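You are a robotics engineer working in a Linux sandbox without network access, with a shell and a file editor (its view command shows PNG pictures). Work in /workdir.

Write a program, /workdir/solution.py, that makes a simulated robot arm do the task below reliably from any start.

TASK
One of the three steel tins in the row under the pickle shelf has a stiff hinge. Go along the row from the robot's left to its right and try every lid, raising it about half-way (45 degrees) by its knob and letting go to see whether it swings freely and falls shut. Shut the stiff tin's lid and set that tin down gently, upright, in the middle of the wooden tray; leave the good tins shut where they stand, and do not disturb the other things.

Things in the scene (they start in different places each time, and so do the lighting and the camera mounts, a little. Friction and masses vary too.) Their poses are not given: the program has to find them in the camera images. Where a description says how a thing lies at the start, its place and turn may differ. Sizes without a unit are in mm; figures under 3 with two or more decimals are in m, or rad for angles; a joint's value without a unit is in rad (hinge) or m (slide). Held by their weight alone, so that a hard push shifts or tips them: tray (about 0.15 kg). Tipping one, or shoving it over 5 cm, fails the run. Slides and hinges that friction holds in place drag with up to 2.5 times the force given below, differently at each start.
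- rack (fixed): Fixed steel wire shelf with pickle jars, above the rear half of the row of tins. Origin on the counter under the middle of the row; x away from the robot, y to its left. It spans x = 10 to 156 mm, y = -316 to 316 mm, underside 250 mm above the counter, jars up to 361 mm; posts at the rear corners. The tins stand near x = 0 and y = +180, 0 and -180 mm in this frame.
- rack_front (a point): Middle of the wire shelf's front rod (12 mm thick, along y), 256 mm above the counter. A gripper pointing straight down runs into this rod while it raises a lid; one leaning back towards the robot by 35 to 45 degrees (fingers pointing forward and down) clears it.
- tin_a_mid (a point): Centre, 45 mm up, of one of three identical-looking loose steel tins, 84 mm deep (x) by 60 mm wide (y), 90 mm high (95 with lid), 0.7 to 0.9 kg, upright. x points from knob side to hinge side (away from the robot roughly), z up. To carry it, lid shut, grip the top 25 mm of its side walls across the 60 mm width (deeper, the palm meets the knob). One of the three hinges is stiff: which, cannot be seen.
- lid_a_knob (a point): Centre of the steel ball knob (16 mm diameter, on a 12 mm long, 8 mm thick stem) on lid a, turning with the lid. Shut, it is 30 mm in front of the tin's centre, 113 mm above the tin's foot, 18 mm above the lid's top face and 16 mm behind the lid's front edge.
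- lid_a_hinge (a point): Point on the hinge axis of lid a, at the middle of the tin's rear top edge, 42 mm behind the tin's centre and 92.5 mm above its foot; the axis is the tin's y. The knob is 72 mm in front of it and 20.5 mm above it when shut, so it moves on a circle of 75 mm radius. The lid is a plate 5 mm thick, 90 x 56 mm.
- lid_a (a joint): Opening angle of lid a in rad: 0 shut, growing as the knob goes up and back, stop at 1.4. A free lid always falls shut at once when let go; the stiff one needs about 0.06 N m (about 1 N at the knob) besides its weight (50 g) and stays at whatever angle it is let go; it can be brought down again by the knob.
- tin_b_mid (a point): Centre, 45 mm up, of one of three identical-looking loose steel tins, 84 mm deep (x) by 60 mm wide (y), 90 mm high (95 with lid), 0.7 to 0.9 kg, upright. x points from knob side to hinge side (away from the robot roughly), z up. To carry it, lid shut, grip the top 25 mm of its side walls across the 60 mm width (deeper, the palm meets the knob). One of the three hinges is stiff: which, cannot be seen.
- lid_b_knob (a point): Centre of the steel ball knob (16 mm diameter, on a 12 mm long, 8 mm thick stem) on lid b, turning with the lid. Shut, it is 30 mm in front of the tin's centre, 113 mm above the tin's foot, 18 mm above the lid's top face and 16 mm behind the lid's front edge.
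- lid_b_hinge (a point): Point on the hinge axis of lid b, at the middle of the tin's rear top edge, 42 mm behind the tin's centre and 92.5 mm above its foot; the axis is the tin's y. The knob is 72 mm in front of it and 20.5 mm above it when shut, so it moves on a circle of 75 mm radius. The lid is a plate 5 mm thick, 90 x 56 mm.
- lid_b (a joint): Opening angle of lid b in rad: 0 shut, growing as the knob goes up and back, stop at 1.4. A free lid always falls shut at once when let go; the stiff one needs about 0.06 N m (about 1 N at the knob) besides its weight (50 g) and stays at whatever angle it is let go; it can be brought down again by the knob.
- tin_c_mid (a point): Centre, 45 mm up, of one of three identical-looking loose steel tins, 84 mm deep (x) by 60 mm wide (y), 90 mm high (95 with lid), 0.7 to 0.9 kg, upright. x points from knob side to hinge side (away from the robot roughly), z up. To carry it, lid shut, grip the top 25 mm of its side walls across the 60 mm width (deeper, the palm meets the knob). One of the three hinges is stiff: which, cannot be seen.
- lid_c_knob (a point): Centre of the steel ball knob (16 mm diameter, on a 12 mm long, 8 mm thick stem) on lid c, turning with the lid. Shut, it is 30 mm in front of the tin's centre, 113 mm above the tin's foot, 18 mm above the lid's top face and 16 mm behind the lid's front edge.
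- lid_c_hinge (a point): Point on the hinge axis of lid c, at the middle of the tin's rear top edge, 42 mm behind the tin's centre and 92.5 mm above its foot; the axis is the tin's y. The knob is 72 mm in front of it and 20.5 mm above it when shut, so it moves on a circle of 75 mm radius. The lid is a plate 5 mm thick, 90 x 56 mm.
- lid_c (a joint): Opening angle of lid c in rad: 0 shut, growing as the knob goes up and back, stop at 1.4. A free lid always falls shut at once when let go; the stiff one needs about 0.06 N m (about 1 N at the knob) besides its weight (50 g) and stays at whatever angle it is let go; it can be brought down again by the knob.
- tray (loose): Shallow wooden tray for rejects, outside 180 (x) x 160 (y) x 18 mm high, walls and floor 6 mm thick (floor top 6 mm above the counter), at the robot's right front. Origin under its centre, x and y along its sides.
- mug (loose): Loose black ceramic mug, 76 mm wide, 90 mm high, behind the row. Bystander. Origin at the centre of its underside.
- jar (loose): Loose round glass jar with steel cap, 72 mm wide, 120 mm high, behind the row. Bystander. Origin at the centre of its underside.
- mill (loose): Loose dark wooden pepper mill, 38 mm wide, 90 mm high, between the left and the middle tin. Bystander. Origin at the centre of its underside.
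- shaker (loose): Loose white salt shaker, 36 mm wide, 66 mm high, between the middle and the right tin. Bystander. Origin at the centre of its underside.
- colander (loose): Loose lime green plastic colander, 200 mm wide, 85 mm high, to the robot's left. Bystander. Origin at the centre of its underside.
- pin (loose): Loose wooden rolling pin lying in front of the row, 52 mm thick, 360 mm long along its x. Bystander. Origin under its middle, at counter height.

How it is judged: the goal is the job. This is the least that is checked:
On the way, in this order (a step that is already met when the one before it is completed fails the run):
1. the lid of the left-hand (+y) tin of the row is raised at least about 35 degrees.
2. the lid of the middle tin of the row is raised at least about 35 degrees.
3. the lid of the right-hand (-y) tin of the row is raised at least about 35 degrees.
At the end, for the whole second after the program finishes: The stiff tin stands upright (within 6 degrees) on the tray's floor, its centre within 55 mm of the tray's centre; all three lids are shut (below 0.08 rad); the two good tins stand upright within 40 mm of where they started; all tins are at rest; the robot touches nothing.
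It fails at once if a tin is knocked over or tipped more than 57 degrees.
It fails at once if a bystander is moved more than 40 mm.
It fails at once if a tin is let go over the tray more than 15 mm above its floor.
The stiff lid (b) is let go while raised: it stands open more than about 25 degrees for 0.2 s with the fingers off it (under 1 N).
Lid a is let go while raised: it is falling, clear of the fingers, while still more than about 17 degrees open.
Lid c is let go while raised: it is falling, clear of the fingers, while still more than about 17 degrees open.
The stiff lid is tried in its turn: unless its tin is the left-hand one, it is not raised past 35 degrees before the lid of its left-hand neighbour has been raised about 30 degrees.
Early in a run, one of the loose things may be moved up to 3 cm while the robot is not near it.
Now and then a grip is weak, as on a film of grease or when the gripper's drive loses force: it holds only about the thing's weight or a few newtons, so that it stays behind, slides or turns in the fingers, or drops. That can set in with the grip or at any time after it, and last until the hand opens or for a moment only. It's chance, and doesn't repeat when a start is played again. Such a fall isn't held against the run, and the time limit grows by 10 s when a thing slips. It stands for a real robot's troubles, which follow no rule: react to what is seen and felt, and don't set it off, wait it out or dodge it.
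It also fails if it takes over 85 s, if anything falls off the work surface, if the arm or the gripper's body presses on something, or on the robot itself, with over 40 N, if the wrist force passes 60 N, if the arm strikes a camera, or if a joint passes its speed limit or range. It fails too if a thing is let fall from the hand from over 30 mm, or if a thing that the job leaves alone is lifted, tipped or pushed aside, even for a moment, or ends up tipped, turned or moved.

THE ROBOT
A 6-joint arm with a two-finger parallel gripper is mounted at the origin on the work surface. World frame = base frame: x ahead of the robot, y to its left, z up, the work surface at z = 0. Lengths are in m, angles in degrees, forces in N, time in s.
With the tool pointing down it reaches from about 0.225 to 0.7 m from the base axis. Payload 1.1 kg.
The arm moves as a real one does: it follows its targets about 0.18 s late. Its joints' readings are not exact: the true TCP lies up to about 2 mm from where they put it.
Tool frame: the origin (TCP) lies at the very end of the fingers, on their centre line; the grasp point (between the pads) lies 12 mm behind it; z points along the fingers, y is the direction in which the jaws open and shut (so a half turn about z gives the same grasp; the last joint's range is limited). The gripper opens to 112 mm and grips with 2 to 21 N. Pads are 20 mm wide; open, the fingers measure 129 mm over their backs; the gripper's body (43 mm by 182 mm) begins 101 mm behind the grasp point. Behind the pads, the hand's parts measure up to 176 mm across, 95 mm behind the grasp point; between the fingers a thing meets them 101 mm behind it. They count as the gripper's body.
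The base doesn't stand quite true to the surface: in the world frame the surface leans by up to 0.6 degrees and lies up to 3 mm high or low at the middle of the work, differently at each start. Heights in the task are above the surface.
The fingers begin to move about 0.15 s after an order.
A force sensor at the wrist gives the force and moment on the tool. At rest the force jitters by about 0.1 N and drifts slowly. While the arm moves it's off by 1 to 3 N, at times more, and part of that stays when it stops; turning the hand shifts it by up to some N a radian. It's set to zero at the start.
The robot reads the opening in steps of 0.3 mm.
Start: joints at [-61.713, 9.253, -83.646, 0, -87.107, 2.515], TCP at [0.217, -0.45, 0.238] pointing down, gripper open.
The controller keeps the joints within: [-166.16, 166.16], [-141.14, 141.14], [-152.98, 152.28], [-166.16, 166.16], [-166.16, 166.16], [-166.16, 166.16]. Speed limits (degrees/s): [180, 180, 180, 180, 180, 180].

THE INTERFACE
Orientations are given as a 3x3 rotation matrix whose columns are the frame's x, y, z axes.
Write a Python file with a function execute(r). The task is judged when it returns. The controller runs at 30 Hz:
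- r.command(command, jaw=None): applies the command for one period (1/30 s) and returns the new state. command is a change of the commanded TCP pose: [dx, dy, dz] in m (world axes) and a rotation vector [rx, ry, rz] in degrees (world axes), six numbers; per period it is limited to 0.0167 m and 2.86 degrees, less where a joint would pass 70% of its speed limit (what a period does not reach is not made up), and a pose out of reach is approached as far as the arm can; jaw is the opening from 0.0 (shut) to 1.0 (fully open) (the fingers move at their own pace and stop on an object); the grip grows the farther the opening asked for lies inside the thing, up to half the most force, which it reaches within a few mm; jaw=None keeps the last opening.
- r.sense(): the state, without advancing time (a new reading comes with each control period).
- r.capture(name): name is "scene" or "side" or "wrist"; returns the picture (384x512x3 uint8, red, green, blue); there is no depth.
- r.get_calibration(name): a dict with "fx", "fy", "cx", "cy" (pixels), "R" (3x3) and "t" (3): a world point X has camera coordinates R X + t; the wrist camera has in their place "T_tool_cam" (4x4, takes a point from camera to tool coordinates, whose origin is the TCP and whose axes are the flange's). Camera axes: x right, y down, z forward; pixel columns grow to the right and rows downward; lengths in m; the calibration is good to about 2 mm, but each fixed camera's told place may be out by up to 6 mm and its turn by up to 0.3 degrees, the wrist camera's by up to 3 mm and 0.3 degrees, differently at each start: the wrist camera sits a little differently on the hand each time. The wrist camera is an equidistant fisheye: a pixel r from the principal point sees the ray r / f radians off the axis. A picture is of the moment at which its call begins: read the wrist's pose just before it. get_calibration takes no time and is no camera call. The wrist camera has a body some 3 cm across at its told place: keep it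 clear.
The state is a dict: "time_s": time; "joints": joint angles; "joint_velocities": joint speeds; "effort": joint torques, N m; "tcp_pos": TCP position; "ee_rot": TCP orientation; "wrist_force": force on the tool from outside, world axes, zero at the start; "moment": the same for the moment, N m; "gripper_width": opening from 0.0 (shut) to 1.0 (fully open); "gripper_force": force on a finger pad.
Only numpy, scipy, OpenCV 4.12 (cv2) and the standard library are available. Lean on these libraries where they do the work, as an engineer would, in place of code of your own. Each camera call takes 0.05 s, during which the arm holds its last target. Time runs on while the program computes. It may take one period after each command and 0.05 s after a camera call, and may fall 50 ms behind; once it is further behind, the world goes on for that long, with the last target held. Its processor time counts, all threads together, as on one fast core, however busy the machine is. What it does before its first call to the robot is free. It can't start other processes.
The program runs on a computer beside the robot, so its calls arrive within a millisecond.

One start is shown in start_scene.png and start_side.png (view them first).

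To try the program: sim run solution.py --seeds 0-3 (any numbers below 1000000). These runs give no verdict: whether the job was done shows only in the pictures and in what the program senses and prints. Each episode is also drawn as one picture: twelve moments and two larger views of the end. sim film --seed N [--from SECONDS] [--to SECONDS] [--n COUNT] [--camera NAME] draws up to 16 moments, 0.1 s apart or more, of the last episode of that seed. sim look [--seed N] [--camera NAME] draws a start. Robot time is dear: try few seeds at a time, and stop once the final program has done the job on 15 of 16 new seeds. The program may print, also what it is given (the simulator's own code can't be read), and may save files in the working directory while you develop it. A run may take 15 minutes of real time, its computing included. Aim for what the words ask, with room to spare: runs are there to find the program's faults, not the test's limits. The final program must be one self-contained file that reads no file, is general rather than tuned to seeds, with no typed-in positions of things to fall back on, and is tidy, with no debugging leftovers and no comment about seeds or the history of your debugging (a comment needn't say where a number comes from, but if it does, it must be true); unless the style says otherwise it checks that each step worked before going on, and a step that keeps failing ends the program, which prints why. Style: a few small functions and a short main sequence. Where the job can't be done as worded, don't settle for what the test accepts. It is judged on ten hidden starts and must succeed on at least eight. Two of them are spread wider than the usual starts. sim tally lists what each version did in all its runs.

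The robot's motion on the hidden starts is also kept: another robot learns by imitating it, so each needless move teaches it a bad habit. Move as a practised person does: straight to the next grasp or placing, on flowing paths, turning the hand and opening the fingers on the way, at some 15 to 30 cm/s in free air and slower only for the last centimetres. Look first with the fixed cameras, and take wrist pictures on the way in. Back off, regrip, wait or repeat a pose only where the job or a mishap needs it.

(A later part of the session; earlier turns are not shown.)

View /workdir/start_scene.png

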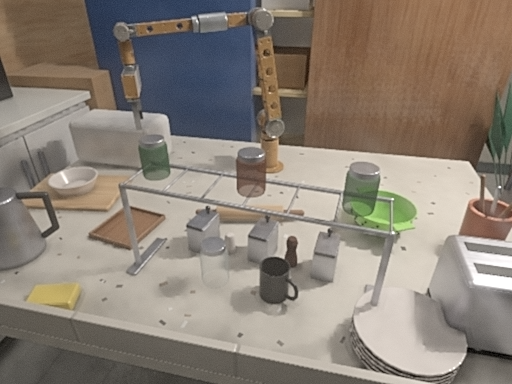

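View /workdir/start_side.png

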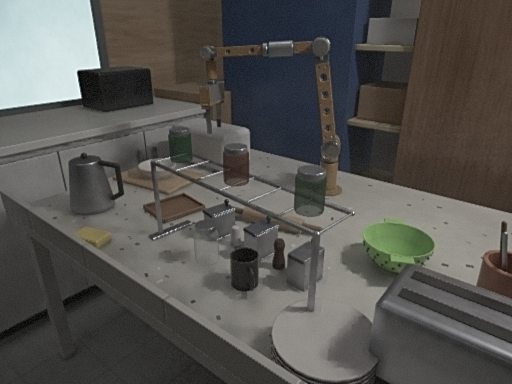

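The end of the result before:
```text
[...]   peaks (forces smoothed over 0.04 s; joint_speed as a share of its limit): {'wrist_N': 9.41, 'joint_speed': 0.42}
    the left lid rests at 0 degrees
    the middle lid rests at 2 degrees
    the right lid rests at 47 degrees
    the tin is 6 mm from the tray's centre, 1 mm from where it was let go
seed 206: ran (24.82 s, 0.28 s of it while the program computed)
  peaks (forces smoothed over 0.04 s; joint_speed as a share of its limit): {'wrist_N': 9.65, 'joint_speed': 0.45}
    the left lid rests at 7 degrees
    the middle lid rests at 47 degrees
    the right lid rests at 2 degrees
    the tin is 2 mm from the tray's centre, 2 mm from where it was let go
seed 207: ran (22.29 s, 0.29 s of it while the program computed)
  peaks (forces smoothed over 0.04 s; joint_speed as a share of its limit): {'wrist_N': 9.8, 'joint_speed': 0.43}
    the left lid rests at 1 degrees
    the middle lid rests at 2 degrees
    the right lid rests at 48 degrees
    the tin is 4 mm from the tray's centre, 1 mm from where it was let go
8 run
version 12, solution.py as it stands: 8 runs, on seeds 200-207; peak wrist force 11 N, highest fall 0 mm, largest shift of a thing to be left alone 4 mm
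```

```bash
cd /workdir && sim run solution.py --seeds 208-215 | grep -v drawn | grep -v printed; sim tally | tail -3
```

```bash
cd /workdir && cat solution.py
```

```text
seed 208: ran (25.07 s, 0.27 s of it while the program computed)
  peaks (forces smoothed over 0.04 s; joint_speed as a share of its limit): {'wrist_N': 10.67, 'joint_speed': 0.44}
    the left lid rests at 4 degrees
    the middle lid rests at 47 degrees
    the right lid rests at 1 degrees
    the tin is 3 mm from the tray's centre, 2 mm from where it was let go
seed 209: ran (24.59 s, 0.29 s of it while the program computed)
  peaks (forces smoothed over 0.04 s; joint_speed as a share of its limit): {'wrist_N': 10.05, 'joint_speed': 0.42}
    the left lid rests at 3 degrees
    the middle lid rests at 47 degrees
    the right lid rests at 1 degrees
    the tin is 8 mm from the tray's centre, 1 mm from where it was let go
seed 210: ran (24.79 s, 0.29 s of it while the program computed)
  peaks (forces smoothed over 0.04 s; joint_speed as a share of its limit): {'wrist_N': 9.17, 'joint_speed': 0.46}
    the left lid rests at 2 degrees
    the middle lid rests at 46 degrees
    the right lid rests at 0 degrees
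    the tin is 5 mm from the tray's centre, 0 mm from where it was let go
seed 211: ran (22.58 s, 0.28 s of it while the program computed)
  peaks (forces smoothed over 0.04 s; joint_speed as a share of its limit): {'wrist_N': 8.77, 'joint_speed': 0.38}
    the left lid rests at 3 degrees
    the middle lid rests at 4 degrees
    the right lid rests at 47 degrees
    the tin is 3 mm from the tray's centre, 2 mm from where it was let go
seed 212: ran (22.19 s, 0.29 s of it while the program computed)
  peaks (forces smoothed over 0.04 s; joint_speed as a share of its limit): {'wrist_N': 9.54, 'joint_speed': 0.52}
    the left lid rests at 5 degrees
    the middle lid rests at 2 degrees
    the right lid rests at 46 degrees
    the tin is 11 mm from the tray's centre, 0 mm from where it was let go
seed 213: ran (26.47 s, 0.24 s of it while the program computed)
  peaks (forces smoothed over 0.04 s; joint_speed as a share of its limit): {'wrist_N': 9.03, 'joint_speed': 0.44}
    the left lid rests at 46 degrees
    the middle lid rests at 2 degrees
    the right lid rests at 2 degrees
    the tin is 2 mm from the tray's centre, 1 mm from where it was let go
seed 214: ran (22.25 s, 0.28 s of it while the program computed)
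  peaks (forces smoothed over 0.04 s; joint_speed as a share of its limit): {'wrist_N': 8.97, 'joint_speed': 0.43}
    the left lid rests at 2 degrees
    the middle lid rests at 4 degrees
    the right lid rests at 47 degrees
    the tin is 5 mm from the tray's centre, 1 mm from where it was let go
seed 215: ran (24.75 s, 0.32 s of it while the program computed)
  peaks (forces smoothed over 0.04 s; joint_speed as a share of its limit): {'wrist_N': 10.17, 'joint_speed': 0.52}
    the left lid rests at 4 degrees
    the middle lid rests at 47 degrees
    the right lid rests at 2 degrees
    the tin is 9 mm from the tray's centre, 1 mm from where it was let go
8 run
version 10, solution.py: 8 runs, on seeds 100-107; peak wrist force 10 N, highest fall 0 mm, largest shift of a thing to be left alone 24 mm
version 11, dev.py: 5 runs, on seeds 100-101,105-107; peak wrist force 10 N, highest fall 0 mm, largest shift of a thing to be left alone 4 mm
version 12, solution.py as it stands: 16 runs, on seeds 200-215; peak wrist force 11 N, highest fall 0 mm, largest shift of a thing to be left alone 4 mm
```

```text
"""Try the three tins' lids from left to right and put the stiff tin on the tray.

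A thing's pose is (x, y, z, yaw); the hand's is (x, y, z, yaw, lean), in m and rad.
Things are found by matching their known outlines against the edges in the pictures.
"""
import itertools
from collections import deque
from functools import partial

import cv2
import numpy as np
from scipy.interpolate import BSpline
from scipy.spatial.transform import Rotation

MM = 1e-3
PERIOD = 1 / 30
MAX_OPENING = 112 * MM
WRIST_TO_TCP = 315 * MM

ROW = {'left': 180 * MM, 'middle': 0.0, 'right': -180 * MM}  # y in the rack's frame
HINGE = np.array([42, 0, 92.5]) * MM                         # in a tin's frame
KNOB = np.array([-30, 0, 113]) * MM
WALL_GRIP = np.array([0, 0, 78]) * MM
TRAY_FLOOR = 6 * MM

LEAN = np.radians(40)
RAISED, HIGH_ENOUGH, STAYS_UP, LOOKS_SHUT = np.radians([48, 39, 20, 10])
KNOB_OPENING, KNOB_PINCH, WALL_OPENING = 34 * MM, 11 * MM, 74 * MM
OVER_PIN, OVER_COLANDER = 85 * MM, 115 * MM                  # carrying heights of a tin's foot
LOADED_OVERREACH = 6 * MM                                    # of the arm as it lowers a tin
TRIES = 4


class Failure(Exception):
    """A step that cannot be completed."""


# ---------------------------------------------------------------- geometry

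def place(pose, pts):
    """Points of a thing at one pose or many, in the world: (..., points, 3)."""
    x, y, z, yaw = (np.asarray(pose, np.float32)[..., i, None] for i in range(4))
    a, b, c = np.asarray(pts, np.float32).reshape(-1, 3).T
    cos, sin = np.cos(yaw), np.sin(yaw)
    return np.stack([x + cos * a - sin * b, y + sin * a + cos * b, z + c], -1)


def local(pose, point):
    """A world point in the frame of a thing."""
    return Rotation.from_euler('z', -pose[3]).apply(point[:3] - pose[:3])


def swing(pts, angle):
    """Points of the shut lid after it has opened by the angle, in the tin's frame."""
    return Rotation.from_euler('y', angle).apply(pts - HINGE) + HINGE


def hand_turn(pose):
    return Rotation.from_euler('ZYX', [pose[3], -pose[4], np.pi])


def hand_at(thing, point, lean=LEAN, depth=0.0):
    """Hand pose facing a thing, with the fingertips `depth` beyond a point of it."""
    pose = np.r_[place(thing, point)[0], thing[3], lean]
    return advanced(pose, depth)


def advanced(pose, distance):
    """The hand pose moved along the fingers."""
    return pose + np.r_[hand_turn(pose).apply([0, 0, distance]), 0, 0]


def at_knob(tin, angle=0.0):
    """Hand pose with the knob near the pads' tips, so that the fingers stay off the lid."""
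    return hand_at(tin, swing(KNOB, angle) + [0, 0, 1 * MM], depth=9 * MM)


def at_walls(rack, tin):
    """Hand pose with the pads above the tin's centre. The farther under the shelf it
    stands, the more the hand leans, which keeps the wrist camera off the front rod."""
    x, y, _ = local(rack, tin)
    lean = np.interp(x if abs(y) < 0.35 else min(x, 0), [-0.11, -0.04, 0.01, 0.06], [25, 40, 40, 55])
    return hand_at(tin, WALL_GRIP, np.radians(lean), depth=13 * MM)


# ---------------------------------------------------------------- models

def outline(corners, step, closed=False):
    """Short strokes along a polyline: (n, 2 ends, 3)."""
    corners = np.asarray(corners, float)
    strokes = []
    for a, b in zip(corners, np.roll(corners, -1, 0) if closed else corners[1:]):
        length = np.linalg.norm(b - a)
        n = max(1, round(length / step))
        pts = a + np.outer((np.arange(n) + 0.5) / n, b - a)
        strokes.append(np.stack([pts, pts + MM * (b - a) / length], 1))
    return np.concatenate(strokes)


def rectangle(x0, x1, half_width, z):
    """Corners, in m, of a level rectangle given in mm."""
    return np.array([(x0, -half_width, z), (x1, -half_width, z),
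                     (x1, half_width, z), (x0, half_width, z)]) * MM


def rack_model():
    rods = [[(x, -310, 256), (x, 310, 256)] for x in (16, 150)]
    rods += [[(16, y, 256), (150, y, 256)] for y in np.linspace(-310, 310, 7)]
    rods += [[(150, y, 10), (150, y, 250)] for y in (-310, 310)]
    return np.concatenate([outline(np.array(rod) * MM, 45 * MM) for rod in rods])


def knob_rim(sight, count=32):
    """The ball's rim about its centre, as seen along a line of sight."""
    across = np.linalg.svd(sight[None])[2][1:]
    turn = np.linspace(0, 2 * np.pi, count, endpoint=False)
    return 8 * MM * np.stack([np.c_[np.cos(turn + d), np.sin(turn + d)] for d in (0, 0.02)], 1) @ across


def tin_model(eye, step):
    """The shut lid, its knob and the walls that face `eye`."""
    foot, up = rectangle(-42, 42, 30, 0), [0, 0, 90 * MM]
    walls = [outline([a + up, a, b, b + up], 2 * step) for a, b in zip(foot, np.roll(foot, -1, 0))
             if (a + b) @ (eye - a) > 30 * MM * np.linalg.norm(a + b)]
    lid = outline(rectangle(-46, 44, 28, 95), step, closed=True)
    return np.concatenate([lid, KNOB + knob_rim(eye - KNOB, round(0.17 / step))] + walls)


def pads_model(opening):
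    """The outlines of the two dark finger pads, in the tool frame."""
    pad = np.array([(9, 2, -1), (9, 0, -1), (-9, 0, -1), (-9, 0, -37), (-9, 2, -37), (9, 2, -37)]) * MM
    pad[:, 1] += opening / 2
    return np.concatenate([outline(pad * [1, side, 1], 2 * MM, closed=True) for side in (-1, 1)])


def hand_parts(opening):
    """Corners of convex pieces that cover the fingers, in the tool frame."""
    tip, bend, root = ([(x, opening / 2 / MM + y, z) for x in (-half, half) for y in ys]
                       for half, ys, z in ((11, (-1, 10), 1), (12, (-1, 11), -38), (14, (6, 21), -100)))
    return [np.array(part) * [MM, side * MM, MM] for part in (tip + bend, bend + root) for side in (-1, 1)]


# ---------------------------------------------------------------- vision

class View:
    """A picture with its camera; `clear` is 0 where the hand hides the scene."""

    def __init__(self, image, cal, R, t, fisheye=False):
        self.image, self.cal, self.fisheye = image, cal, fisheye
        self.R, self.t, self.eye = R.astype(np.float32), t.astype(np.float32), -R.T @ t
        self.clear = np.ones(image.shape[:2], np.float32)
        self.edge_maps = {}

    def project(self, pts):
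        cam = (pts.reshape(-1, 3).astype(np.float32) @ self.R.T + self.t).reshape(pts.shape)
        x, y, z = cam[..., 0], cam[..., 1], cam[..., 2]
        off_axis = np.sqrt(x * x + y * y) + 1e-9
        scale = np.arctan2(off_axis, z) / off_axis if self.fisheye else 1 / z
        fx, fy, cx, cy = (float(self.cal[key]) for key in ('fx', 'fy', 'cx', 'cy'))
        return x * scale * fx + cx, y * scale * fy + cy

    def hide(self, corners):
        hull = cv2.convexHull(np.stack(self.project(corners), -1).round().astype(np.int32))
        cv2.fillConvexPoly(self.clear, hull, 0)

    def edges(self, blur):
        """Edge strength (0 to 1) times the cosine and sine of twice the edge's direction."""
        if not self.edge_maps:
            grey = cv2.cvtColor(self.image, cv2.COLOR_RGB2GRAY).astype(np.float32)
            grey = cv2.GaussianBlur(grey / grey.mean(), (0, 0), 0.8)
            gx, gy = (cv2.Sobel(grey, -1, *order, scale=1 / 8) for order in ((1, 0), (0, 1)))
            size = cv2.magnitude(gx, gy) + 1e-6
            weight = self.clear / (size * (size + 0.03))
            self.edge_maps[0] = cv2.merge([(gy * gy - gx * gx) * weight, -2 * gx * gy * weight])
        if blur not in self.edge_maps:
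            self.edge_maps[blur] = cv2.GaussianBlur(self.edge_maps[0], (0, 0), blur)
        return self.edge_maps[blur]

    def match(self, poses, strokes, blur):
        """For each pose, how well the strokes lie along edges of the picture (at most 1)."""
        u, v = self.project(place(poses, strokes[:, 0]))
        u2, v2 = self.project(place(poses, strokes[:, 1]))
        du, dv = u2 - u, v2 - v
        edge = cv2.remap(self.edges(blur), u, v, cv2.INTER_LINEAR)
        agree = edge[..., 0] * (du * du - dv * dv) + edge[..., 1] * 2 * du * dv
        return (agree / (du * du + dv * dv + 1e-9)).mean(-1)


def grid(centre, span, step):
    axes = [np.linspace(-s, s, 2 * round(s / d) + 1) for s, d in zip(span, step)]
    return centre + np.stack(np.meshgrid(*axes), -1).reshape(-1, len(axes))


def climb(score, pose, step, halvings=3):
    """Hill-climb a score that rates many poses at once; returns the pose and its score."""
    step = np.array(step, float)
    moves = np.array(list(itertools.product(*[(0, -1, 1) if s else (0,) for s in step])))
    for _ in range(25):
        scores = score(pose + moves * step)
        best = scores.argmax()
        pose = pose + moves[best] * step
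        if best == 0:
            step, halvings = step / 2, halvings - 1
            if not halvings:
                break
    return pose, scores[best]


def search(score, poses, step, starts=1):
    """Climb from the best few of the poses."""
    best = poses[np.argsort(-score(poses))[:starts]]
    return max((climb(score, pose, step) for pose in best), key=lambda found: found[1])


def find_rack(views):
    """Search all of the counter ahead on which the arm could work at the row."""
    model = rack_model()
    poses = grid([0.56, 0, 0, 0], [0.19, 0.26, 0, 0.45], [0.016, 0.02, 1, 0.045])
    rack, score = search(lambda p: sum(v.match(p, model, 2.5) for v in views),
                         poses, [8 * MM, 8 * MM, 0, 0.02], starts=8)
    if score < 0.2 * len(views):
        raise Failure('the rack is not to be seen')
    return rack


def find_tin(view, guess, radius=50 * MM, turn=0.45):
    """Pose of a shut, upright tin near a guess and at its height; None if there is none."""
    model = tin_model(local(guess, view.eye), 11 * MM)
    poses = grid(guess, [radius, radius, 0, turn], [5 * MM, 5 * MM, 1, 0.11])
    tin, _ = search(lambda p: view.match(p, model, 2), poses, [2 * MM, 2 * MM, 0, 0.04], starts=3)
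    eye = local(tin, view.eye)
    model, rim = tin_model(eye, 4 * MM), KNOB + knob_rim(eye - KNOB)
    tin, score = climb(lambda p: view.match(p, model, 1), tin, [1 * MM, 1 * MM, 0, 0.02])
    tin, _ = climb(lambda p: view.match(p, rim, 1), tin, [0.5 * MM, 0.5 * MM, 0, 0])
    return tin if score > 0.2 else None


def triangulate(sightings):
    """The tin's pose from (view, tin) sightings, which all assumed the same height.

    The last one is slid along its line of sight to the height at which the knob's
    sightings agree, the less so the more alike the views are.
    """
    knobs = np.array([place(tin, KNOB)[0] for _, tin in sightings])
    sights = knobs - [view.eye for view, _ in sightings]
    slopes = sights / sights[:, 2:]
    apart, parting = knobs - knobs.mean(0), slopes - slopes.mean(0)
    rise = -(apart * parting).sum() / ((parting ** 2).sum() + 0.02)
    return sightings[-1][1] + np.r_[slopes[-1] * np.clip(rise, -7 * MM, 7 * MM), 0]


def lid_angle(view, tin):
    """The opening angle at which the knob is seen on its circle about the hinge."""
    angles = np.radians(np.arange(-12, 70, 0.75))
    circle = np.array([swing(KNOB, angle) for angle in angles])
    centres = place(tin, circle[:, None] + np.outer(np.arange(-5, 6) * MM, [0, 1, 0]))
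    scores = view.match(np.c_[centres, np.zeros(len(centres))], knob_rim(view.eye - centres.mean(0)), 0)
    return max(0.0, angles[scores.reshape(len(angles), -1).max(1).argmax()])


def tray_contrast(view, band):
    """A score for tray poses: how much browner it is `band` mm inside the rim than as far outside."""
    colour = cv2.blur(view.image, (3, 3)).astype(np.float32) + 5
    redness = np.log(colour[..., 0] / colour[..., 1])
    wood = np.clip((redness - np.median(redness[::4, ::4]) - 0.06) / 0.15, 0, 1)
    wood = cv2.GaussianBlur((wood - 0.5) * view.clear, (0, 0), band * (0.35 if view.fisheye else 0.09))
    inside, outside = (outline(rectangle(-90 - d, 90 + d, 80 + d, 9), band * 1.6 * MM, closed=True)[:, 0]
                       for d in (-band, band))

    def share(poses, pts):
        return cv2.remap(wood, *view.project(place(poses, pts)), cv2.INTER_LINEAR).mean(-1)

    return lambda poses: share(poses, inside) - share(poses, outside)


def find_tray(views, poses):
    """Rough pose of the tray, starting from the best of some poses."""
    contrasts = [tray_contrast(view, 14) for view in views]
    tray, score = search(lambda p: sum(c(p) for c in contrasts), poses, [6 * MM, 6 * MM, 0, 0.08], starts=3)
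    if score < 0.1 * len(views):
        raise Failure('the tray is not to be seen')
    return tray


def refine_tray(view, tray):
    """Exact pose of the tray from a wrist picture; the rough one may be a quarter turn out."""
    nearby = grid(tray, [21 * MM, 21 * MM, 0, 0.12], [3 * MM, 3 * MM, 1, 0.04])
    poses = np.r_[nearby, nearby + [0, 0, 0, np.pi / 2]]
    return search(tray_contrast(view, 5), poses, [1 * MM, 1 * MM, 0, 0.02])[0]


def follow_tray(tray, before, after):
    """The tray's pose, shifted as much as it has between two sets of fixed views."""
    poses = grid(tray, [48 * MM, 48 * MM, 0, 0.1], [8 * MM, 8 * MM, 1, 0.1])
    return tray + (find_tray(after, poses) - find_tray(before, poses)) * [1, 1, 0, 0]


# ---------------------------------------------------------------- the arm

def plan_path(corners, speed):
    """Hand poses on a curve that rounds the corners, and how far along it each one lies.

    Stretches on which the hand or the base turns quickly count as longer than they are.
    """
    degree = min(2, len(corners) - 1)
    knots = np.r_[[0] * degree, np.linspace(0, 1, len(corners) - degree + 1), [1] * degree]
    path = BSpline(knots, np.array(corners), degree)(np.linspace(0, 1, 200))
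    x, y, _, yaw, lean = path.T
    behind = WRIST_TO_TCP * np.sin(lean)
    base = np.arctan2(y - behind * np.sin(yaw), x - behind * np.cos(yaw))
    turning = (np.abs(np.diff([yaw, lean, base, base - yaw])) / np.radians([[36], [36], [55], [40]])).max(0)
    lengths = np.maximum(np.linalg.norm(np.diff(path[:, :3], axis=0), axis=1), turning * speed)
    return path, np.r_[0, np.cumsum(lengths)]


class Arm:
    """Keeps the hand on a reference pose and takes the pictures."""

    def __init__(self, r):
        self.r, self.state = r, r.sense()
        yaw, pitch, _ = Rotation.from_matrix(self.state['ee_rot']).as_euler('ZYX')
        self.pose = np.r_[self.state['tcp_pos'], yaw, -pitch]
        self.trail = deque(maxlen=24)
        self.jaw = None
        self.yielding = False  # set in contact, where the arm's own give should not be fought
        self.mount = r.get_calibration('wrist')['T_tool_cam'].copy()

    @property
    def opening(self):
        return self.state['gripper_width'] * MAX_OPENING

    @property
    def push(self):
        """Upward force on the hand."""
        return self.state['wrist_force'][2]

    def set_jaw(self, opening):
        self.jaw = opening / MAX_OPENING

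    def step(self, pose):
        """One period towards a pose, slowly trimming off what the arm's lag does not explain."""
        state, trim = self.r.sense(), 0.0 if self.yielding else 0.03
        self.trail.append(np.r_[state['time_s'], self.pose])
        times, *axes = np.transpose(self.trail)
        lagged = state['time_s'] - np.linspace(0.09, 0.28, 5)
        due = np.array([np.interp(lagged, times, axis).mean() for axis in axes])
        error, sideways = due[:3] - state['tcp_pos'], state['ee_rot'][:, 1]
        shift = pose[:3] - self.pose[:3] + trim * (error + 2 * sideways * (error @ sideways))
        turn = (hand_turn(pose) * hand_turn(self.pose).inv()).as_rotvec(degrees=True)
        turn += trim * (hand_turn(due) * Rotation.from_matrix(state['ee_rot']).inv()).as_rotvec(degrees=True)
        self.state, self.pose = self.r.command(np.r_[shift, turn], self.jaw), pose
        self.trail.append(np.r_[self.state['time_s'], pose])
        if np.linalg.norm(self.state['wrist_force']) > 35:
            raise Failure('the hand has run into something')

    def wait(self, seconds, until=lambda: False):
        """Hold the pose for a time or until a condition is met; tells whether it is."""
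        for _ in range(round(seconds / PERIOD)):
            if until():
                break
            self.step(self.pose)
        return until()

    def arrive(self):
        self.wait(0.7, until=lambda: np.linalg.norm(self.state['tcp_pos'] - self.pose[:3]) < 8 * MM)

    def travel(self, corners, speed=0.25, last=0.03):
        """Move on a curve that rounds the corners, ending at speed `last`.

        Yields the distance still to go after each period. Shifting `self.goal`
        meanwhile bends the rest of the way smoothly to the new goal.
        """
        path, marks = plan_path([self.pose, *corners], speed)
        self.goal, bend, done, pace = path[-1].copy(), np.zeros(5), 0.0, 0.0
        while done < marks[-1]:
            left = marks[-1] - done
            pace = min(speed, pace + 0.7 * PERIOD, np.sqrt(last ** 2 + 0.6 * left), last + 3.5 * left)
            stride = min(pace * PERIOD, left)
            done = done + stride if stride < left else marks[-1]
            bend += (self.goal - path[-1] - bend) * min(1, 2 * stride / left)
            self.step(np.array([np.interp(done, marks, axis) for axis in path.T]) + bend)
            yield marks[-1] - done

    def move(self, corners, speed=0.25, last=0.03):
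        for _ in self.travel(corners, speed, last):
            pass

    def lower_until(self, felt, reach):
        """Creep down until felt() stays true at rest; False if it does not within the reach."""
        bottom, steady = self.pose[2] - reach, 0
        while steady < 3 and self.pose[2] > bottom:
            steady = steady + 1 if felt() else 0
            self.step(self.pose - [0, 0, 0 if steady else 0.03 * PERIOD, 0, 0])
        return steady == 3

    def fixed_views(self):
        cals = {name: self.r.get_calibration(name) for name in ('scene', 'side')}
        return [View(self.r.capture(name), cal, cal['R'], cal['t']) for name, cal in cals.items()]

    def wrist_view(self):
        state = self.r.sense()
        R, tcp = state['ee_rot'], state['tcp_pos']
        to_camera = (R @ self.mount[:3, :3]).T
        view = View(self.r.capture('wrist'), self.r.get_calibration('wrist'), to_camera,
                    -to_camera @ (tcp + R @ self.mount[:3, 3]), fisheye=True)
        for part in hand_parts(self.opening):
            view.hide(tcp + part @ R.T)
        view.clear[-55:] = 0  # the gripper's body
        return view

    def calibrate_wrist(self, view):
        """Correct the camera's place on the hand by where it sees the finger pads."""
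        to_camera = self.mount[:3, :3].T
        view = View(view.image, view.cal, to_camera, -to_camera @ self.mount[:3, 3], fisheye=True)
        model = pads_model(self.opening)
        poses = grid(np.zeros(4), [4 * MM, 4 * MM, 4 * MM, 0], [1 * MM] * 4)
        offset, score = search(lambda p: view.match(p, model, 0), poses, [0.5 * MM] * 3 + [0])
        if score > 0.5:
            self.mount[:3, 3] -= offset[:3]


# ---------------------------------------------------------------- the job

def survey(arm, views):
    """Before the arm moves: the rack, the places under it at which to look for tins, and the tray."""
    wrist = arm.wrist_view()
    rack = find_rack(views)
    tins = {name: np.r_[place(rack, [0, y, 0])[0], rack[3]] for name, y in ROW.items()}
    right_front = grid([0.45, -0.32, 0, 0], [0.26, 0.26, 0, np.pi / 2], [0.02, 0.02, 1, np.pi / 10])
    tray = refine_tray(wrist, find_tray(views + [wrist], right_front))
    arm.calibrate_wrist(wrist)
    return rack, tins, tray


def way_along_row(arm, rack, tin):
    """Corners that lead the hand towards a tin: from another tin back and over the knobs,
    from the upright start pose along the front of the shelf, leaning on the way."""
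    if arm.pose[4] > LEAN / 2:
        return [advanced(arm.pose, -max(20 * MM, (0.165 - arm.pose[2]) / np.cos(LEAN)))]
    near = hand_at(rack, [-0.15, ROW['right'], 0.21])
    far = hand_at(rack, [-0.11, local(rack, tin)[1] - 0.1, 0.18])
    near[3:] += 0.55 * (arm.pose[3:] - near[3:])
    return [near, far]


def reach(arm, way, tin, grip):
    """Bring the open fingers along a way to the pose grip(tin); returns the tin's measured pose.

    The tin is looked at from the side as it comes into view, and again just before the knob.
    """
    goal = grip(tin)
    door = hand_at(tin, KNOB, goal[4], -25 * MM)
    run_in = np.linalg.norm((goal - door)[:3])
    sightings, near = [], False
    for left in arm.travel(way + [advanced(door, -40 * MM), door, goal]):
        in_view = abs(local(tin, arm.state['tcp_pos'])[1]) < 0.19
        if (in_view and not sightings) or (left < run_in and not near):
            view = arm.wrist_view()
            seen = find_tin(view, tin)
            if seen is not None:
                sightings.append((view, seen))
                tin, near = triangulate(sightings), left < run_in
                arm.goal = grip(tin)
            elif left < run_in - 12 * MM:
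                raise Failure('a tin is not where it should be')
    return tin


def holds_knob(arm):
    return 13.5 * MM < arm.opening < 19 * MM


def swing_lid(arm, tin, start, end):
    """Take the knob, move the lid between two angles and let go; tells whether the knob was held."""
    arm.arrive()
    rest = arm.push
    arm.set_jaw(KNOB_PINCH)
    arm.yielding = True
    arm.wait(0.8, until=lambda: arm.opening < 18 * MM and arm.state['gripper_force'] > 3)
    arc = [at_knob(tin, angle) for angle in np.linspace(start, end, 9)[1:]]
    held = holds_knob(arm) and all(holds_knob(arm) for _ in arm.travel(arc, speed=0.09))
    if held and end == 0:
        held = arm.lower_until(lambda: arm.push > rest + 5, 15 * MM)
        arm.move([np.r_[arm.pose[:2], arm.state['tcp_pos'][2], arm.pose[3:]]])
    elif held:
        arm.wait(0.15)
        held = holds_knob(arm)
    arm.set_jaw(KNOB_OPENING)
    if arm.pose[2] < at_knob(tin)[2]:
        arm.move([at_knob(tin) + [0, 0, 2 * MM, 0, 0]])
    arm.wait(0.8, until=lambda: arm.opening > 22 * MM)
    arm.yielding = False
    return held


def try_lid(arm, tin):
    """Raise the lid and let go; returns the tin's pose and the angle at which the lid stays."""
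    angle = 0.0
    for _ in range(TRIES):
        held = swing_lid(arm, tin, angle, RAISED)
        arm.wait(0.27)
        angle = lid_angle(arm.wrist_view(), tin)
        if held and not STAYS_UP < angle < HIGH_ENOUGH:
            return tin, angle
        print('the knob slipped; taking it again')
        if angle < LOOKS_SHUT:
            tin, angle = reach(arm, [], tin, at_knob), 0.0
        else:
            arm.move([at_knob(tin, angle)])
    raise Failure('a lid could not be raised')


def shut_lid(arm, tin, angle):
    """Bring the lid down until it is felt to sit on the tin; returns the tin's pose."""
    for _ in range(TRIES):
        arm.move([at_knob(tin, angle)])
        held = swing_lid(arm, tin, angle, 0.0)
        view = arm.wrist_view()
        angle = lid_angle(view, tin)
        if held and angle < STAYS_UP:
            seen = find_tin(view, tin, radius=10 * MM, turn=0.11)
            return tin if seen is None else seen
        print('the lid may still be open; taking the knob again')
    raise Failure('the stiff lid could not be shut')


def way_to_tray(rack, tin, others, tray):
    """Corners for the tin's foot: up, out in front of the tins still to be passed, and down."""
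    x, y, z = local(rack, tin)
    height = z + (OVER_COLANDER if y > ROW['left'] / 3 else OVER_PIN)
    way = [(x, y, height - 15 * MM)]
    in_row = x > -60 * MM and y > ROW['right'] - 60 * MM
    if in_row:
        way.append((x - 40 * MM, y, height))
    ahead = np.array([p for p in (local(rack, other) for other in others) if p[1] < y + 60 * MM])
    if len(ahead):
        lane = min(x, ahead[:, 0].min() - 115 * MM)
        if in_row:
            way += [(lane, y - 10 * MM, height), (lane, y - 70 * MM, height)]
        way.append((lane, ahead[:, 1].min() - 60 * MM, z + OVER_PIN))
    spot = tray[:2] * (1 - LOADED_OVERREACH / np.linalg.norm(tray[:2]))
    floor = others[-1][2] + TRAY_FLOOR
    return [*place(rack, way), *(np.r_[spot, floor + above] for above in (OVER_PIN, 40 * MM, 0))]


def set_down(arm, hanging):
    """Lower the tin until the tray takes its weight, given the force felt while it hung."""
    arm.yielding = True
    if not arm.lower_until(lambda: arm.push > hanging + 3.5, 50 * MM):
        raise Failure('the tin did not come to rest on the tray')
    arm.yielding = False


def carry(arm, tin, way):
    """Grip the tin, take its foot along a way and set it down, stopping early if the grip fails.

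    Returns the tin's pose when it was last felt.
    """
    arm.arrive()
    empty, offset, counter = arm.push, arm.pose[:3] - tin[:3], tin[2]
    arm.set_jaw(0)
    if not arm.wait(0.7, until=lambda: arm.state['gripper_force'] > 8):
        print('the grip on the tin is weak')
        return tin
    felt = []
    for left in arm.travel([np.r_[corner + offset, arm.pose[3:]] for corner in way], speed=0.22):
        foot = np.r_[arm.state['tcp_pos'] - offset, tin[3]]
        felt.append(arm.push)
        weightless = min(felt[-4:]) > empty - 3
        stayed_behind = weightless and left > 0.1 and 20 * MM < foot[2] - counter < 45 * MM
        if stayed_behind or arm.opening < 50 * MM:
            print('the tin slipped out of the fingers')
            return tin
        if arm.push < empty - 3:
            tin = foot
        if left < 30 * MM and arm.push > np.median(felt) + 3.5:
            break
    set_down(arm, np.median(felt))
    return np.r_[arm.state['tcp_pos'] - offset, tin[3]]


def let_go(arm, tin, tray, counter):
    """Open, draw back and see where the tin and the tray are."""
    on_tray = np.abs(local(tray, tin)[:2]).max() < 60 * MM
    arm.set_jaw(96 * MM if on_tray else 80 * MM)
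    arm.wait(1.0, until=lambda: arm.opening > 67 * MM)
    tin = np.r_[tin[:2], counter + TRAY_FLOOR * on_tray, tin[3]]
    arm.move([hand_at(tin, KNOB, arm.pose[4], -40 * MM)], last=0.06)
    view = arm.wrist_view()
    tin = find_tin(view, tin, radius=70 * MM, turn=0.8)
    if tin is None:
        raise Failure('the stiff tin is no longer standing upright')
    if on_tray:
        view.hide(place(tin, np.r_[rectangle(-50, 50, 34, 0), rectangle(-50, 50, 34, 98)]))
        tray = refine_tray(view, find_tray([view], grid(tray, [48 * MM, 48 * MM, 0, 0], [8 * MM] * 4)))
    return tin, tray


def put_on_tray(arm, rack, tin, others, tray):
    """Move the tin to the middle of the tray; pick it up again if it ends elsewhere or tilts when let go."""
    arm.set_jaw(WALL_OPENING)
    if abs(local(tin, arm.pose)[1]) < 20 * MM:
        arm.wait(0.6, until=lambda: arm.opening > 55 * MM)
        arm.move([at_walls(rack, tin)])
    else:
        tin = reach(arm, way_along_row(arm, rack, tin), tin, partial(at_walls, rack))
    for _ in range(TRIES):
        left_at = carry(arm, tin, way_to_tray(rack, tin, others, tray))
        tin, tray = let_go(arm, left_at, tray, counter=others[-1][2])
        miss, moved = (np.linalg.norm(tin[:2] - other[:2]) for other in (tray, left_at))
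        print(f"the tin is {miss / MM:.0f} mm from the tray's centre, {moved / MM:.0f} mm from where it was let go")
        if miss < 25 * MM and moved < 11 * MM:
            return
        grip = at_walls(rack, tin)
        arm.move([hand_at(tin, KNOB, grip[4], depth) for depth in (-35 * MM, 0)] + [grip])
    raise Failure('the stiff tin could not be stood in the middle of the tray')


def run(arm):
    first_views = arm.fixed_views()
    rack, tins, tray = survey(arm, first_views)
    stiff = []
    arm.set_jaw(KNOB_OPENING)
    for name, tin in tins.items():
        tin = reach(arm, way_along_row(arm, rack, tin), tin, at_knob)
        tins[name], angle = try_lid(arm, tin)
        print(f'the {name} lid rests at {np.degrees(angle):.0f} degrees')
        if name == 'middle':  # the last stop at which the hand does not hide the tray
            tray = follow_tray(tray, first_views, arm.fixed_views())
        if angle > STAYS_UP:
            stiff.append(name)
            tins[name] = shut_lid(arm, tins[name], angle)
    if len(stiff) != 1:
        raise Failure(f'{len(stiff)} lids stayed open, not one')
    tin = tins.pop(stiff[0])
    put_on_tray(arm, rack, tin, list(tins.values()), tray)


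def execute(r):
    try:
        run(Arm(r))
    except Failure as why:
        print(f'stopped: {why}')
```

```bash
cd /workdir && cat > mont.py <<'E'
import cv2, glob, numpy as np
def f(s): return cv2.imread(glob.glob(f'pics/film_*_{s}.png')[0])
print(f(200).shape)
for k,(a,b) in enumerate([(200,208),(208,216)]):
    rows=[]
    for s in range(a,b):
        im=f(s)
        e=cv2.resize(im[675:],None,fx=0.7,fy=0.7,interpolation=cv2.INTER_AREA)
        cv2.putText(e,str(s),(5,50),0,0.9,(0,0,255),2)
        rows.append(e)
    cv2.imwrite(f'end{k}.png',np.vstack([np.hstack(rows[i:i+2]) for i in range(0,8,2)]))
E
python3 mont.py
```

View /workdir/end0.png

View /workdir/end1.png

```text
(1125, 1200, 3)
```

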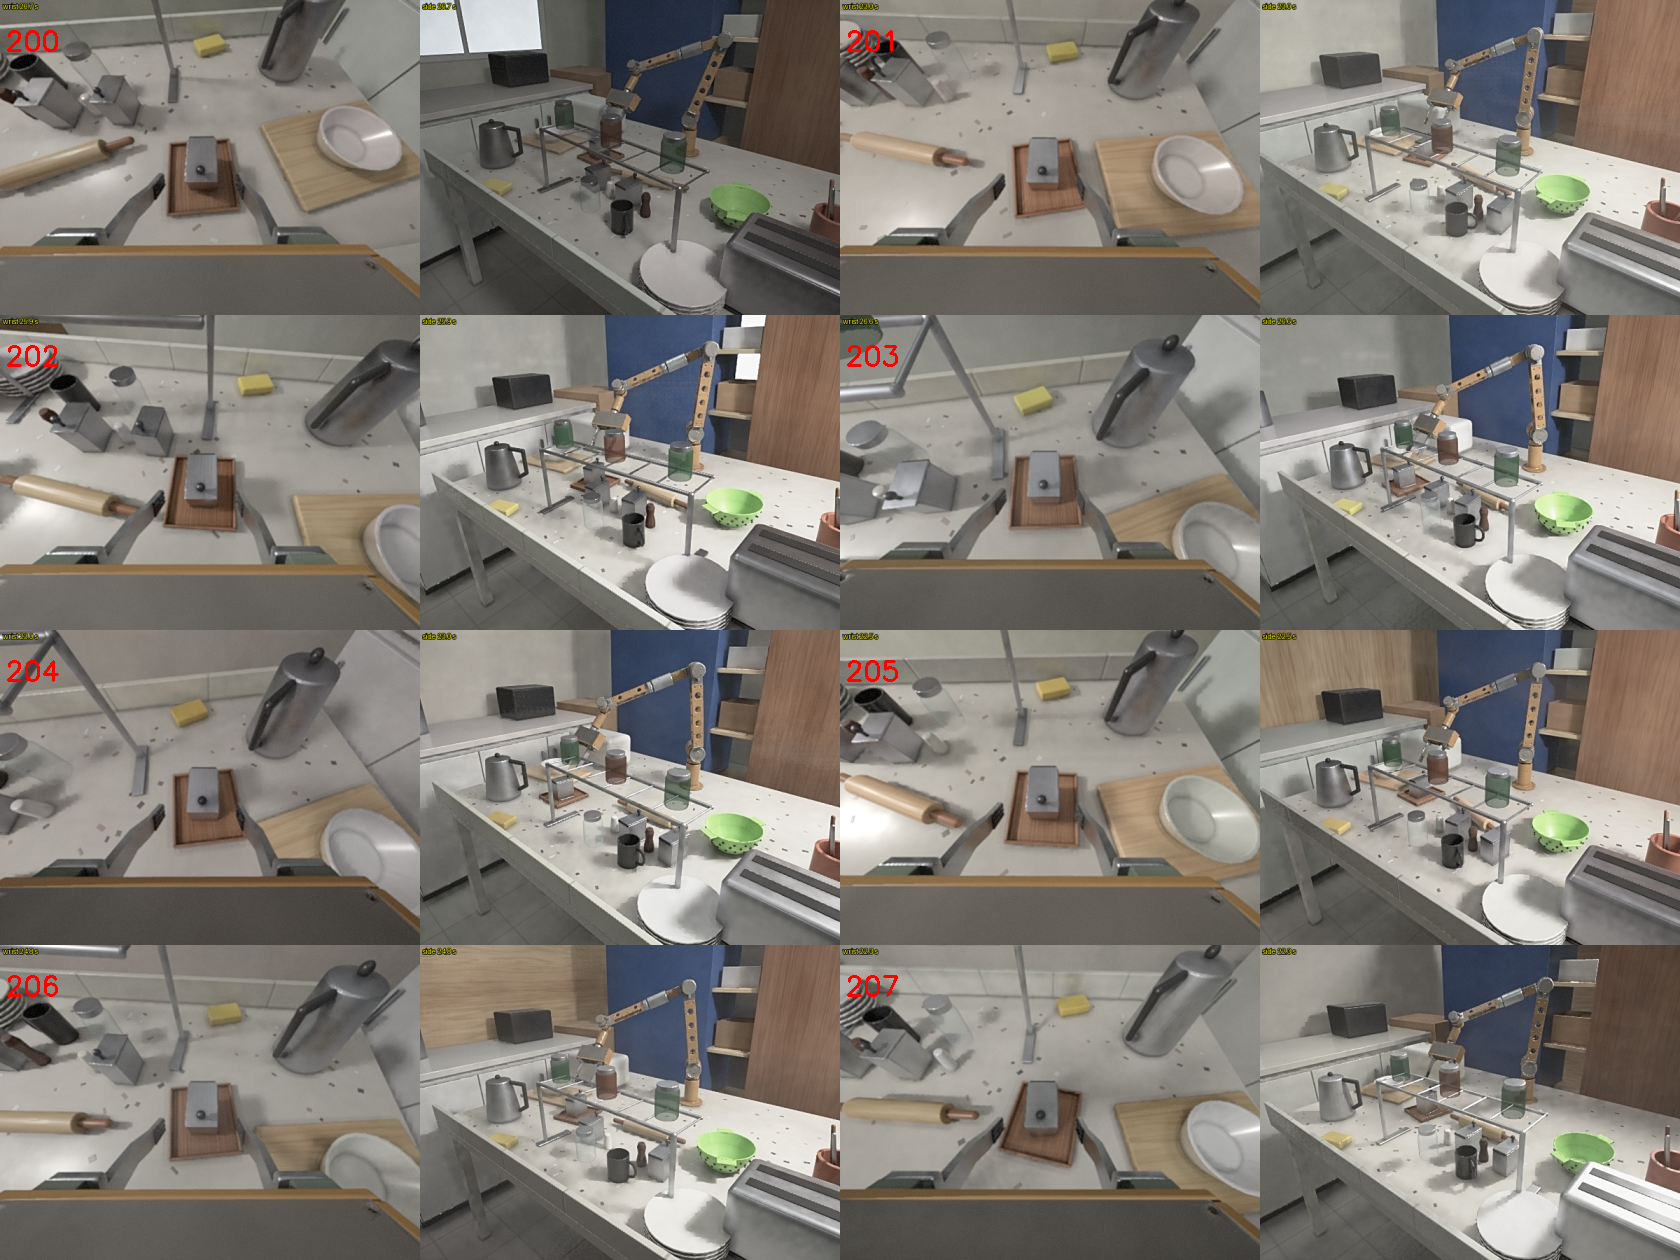

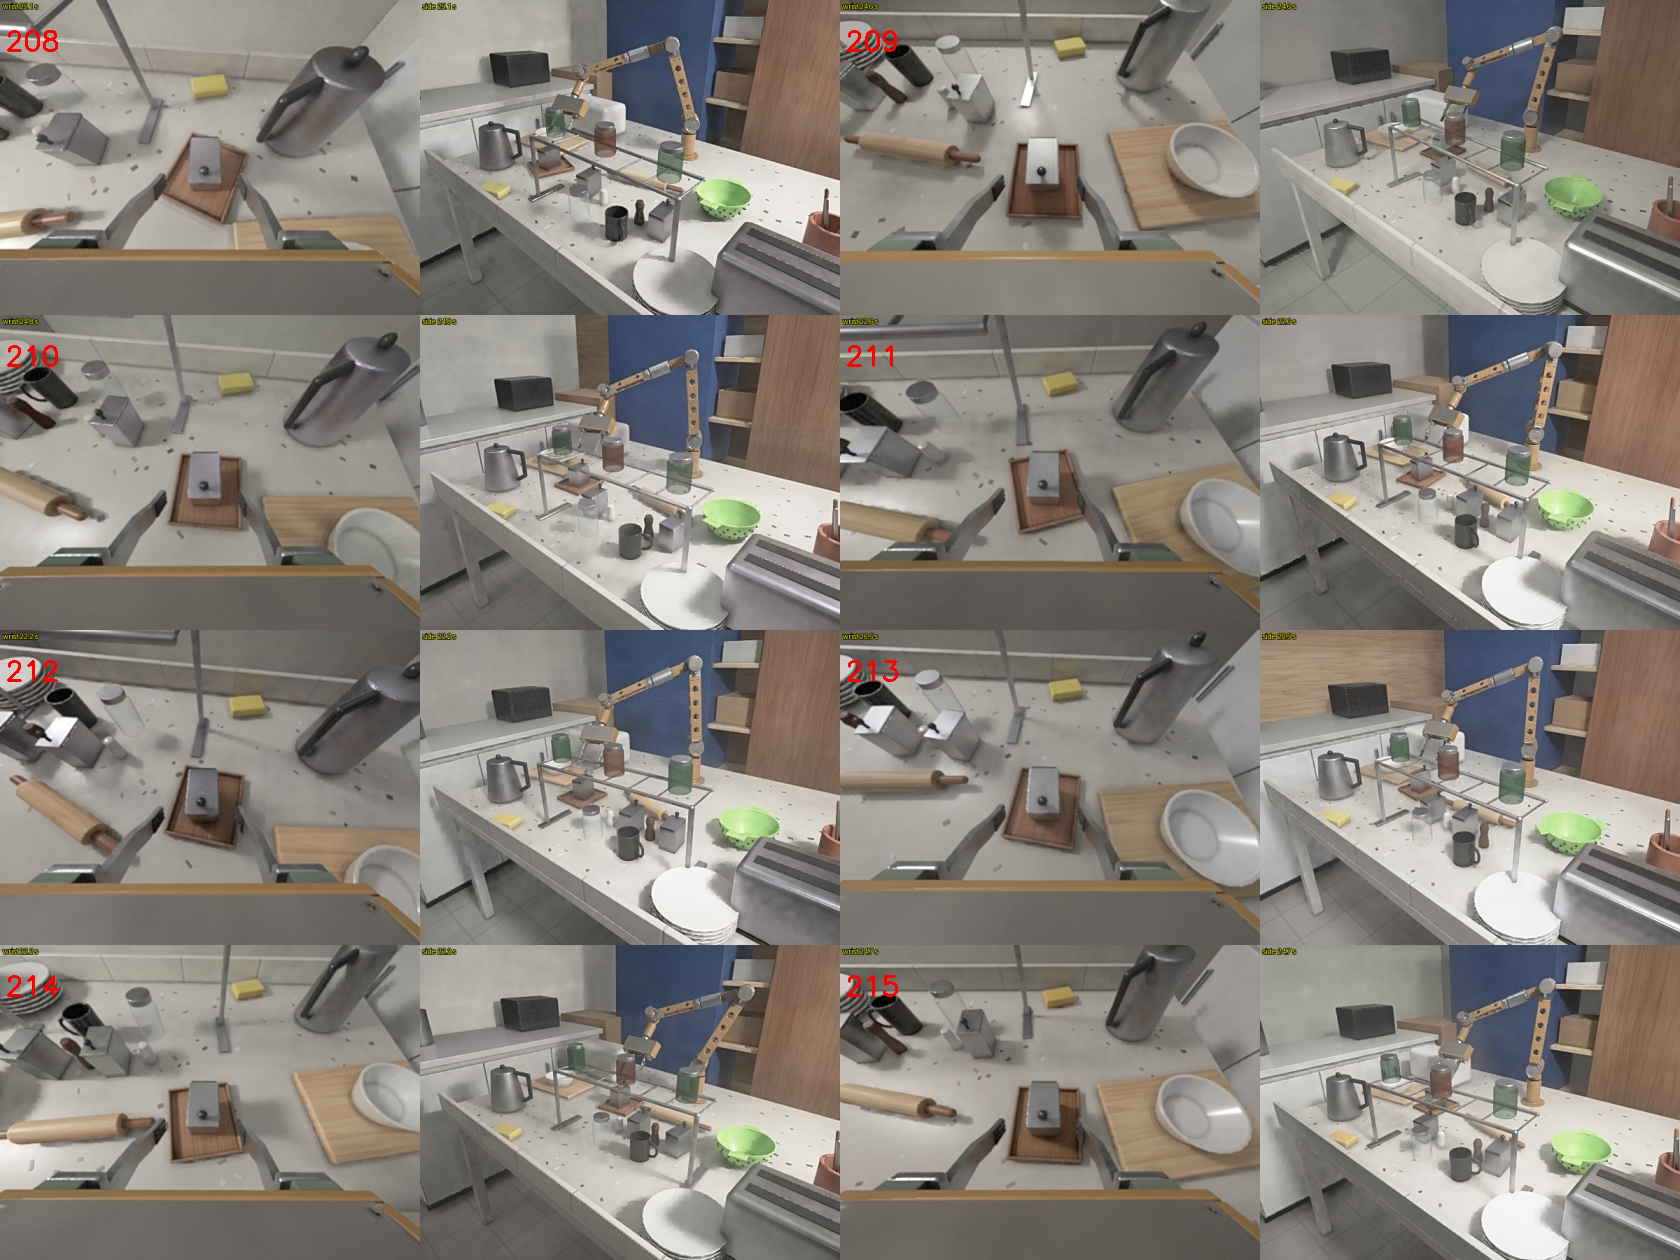

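```bash
cd /workdir && sim tally; ls
```

```text
version 1, probe.py: 8 runs, on seeds 0-7; peak wrist force 0 N, highest fall 0 mm, largest shift of a thing to be left alone 0 mm
version 2, probe2.py: 2 runs, on seeds 0-1; peak wrist force 1 N, highest fall 0 mm, largest shift of a thing to be left alone 0 mm
version 3, dev.py: 2 runs, on seeds 0-1; peak wrist force 13 N, highest fall 0 mm, largest shift of a thing to be left alone 4 mm
version 4, dev.py: 4 runs, on seeds 1-4; peak wrist force 27 N, highest fall 0 mm, largest shift of a thing to be left alone 41 mm
version 5, dev.py: 8 runs, on seeds 4-11; peak wrist force 10 N, highest fall 0 mm, largest shift of a thing to be left alone 7 mm
version 6, dev.py: 6 runs, on seeds 9-14; peak wrist force 10 N, highest fall 0 mm, largest shift of a thing to be left alone 10 mm
version 7, dev11.py: 1 runs, on seeds 11; peak wrist force 10 N, highest fall 19 mm, largest shift of a thing to be left alone 163 mm
version 8, dev13.py: 1 runs, on seeds 13; peak wrist force 10 N, highest fall 6 mm, largest shift of a thing to be left alone 72 mm
version 9, dev14.py: 1 runs, on seeds 14; peak wrist force 10 N, highest fall 38 mm, largest shift of a thing to be left alone 2 mm
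version 10, solution.py: 8 runs, on seeds 100-107; peak wrist force 10 N, highest fall 0 mm, largest shift of a thing to be left alone 24 mm
version 11, dev.py: 5 runs, on seeds 100-101,105-107; peak wrist force 10 N, highest fall 0 mm, largest shift of a thing to be left alone 4 mm
version 12, solution.py as it stands: 16 runs, on seeds 200-215; peak wrist force 11 N, highest fall 0 mm, largest shift of a thing to be left alone 4 mm
arc.py
cl.py
d
dev.py
dev11.py
dev13.py
dev14.py
e
end0.png
end1.png
f
inj.py
kin.py
lag.py
lag2.py
lat.py
mont.py
old
pics
probe.py
probe2.py
rec.py
rect.py
show.py
solution.py
st.py
st2.py
start_scene.png
start_side.png
t1.py
t2.py
t3.py
t4.py
t5.py
tr.py
tr2.py
tr3.py
tr4.py
tri.py
trk.py
v.py
v2.py
v3.py
vis.py
zt.py
```

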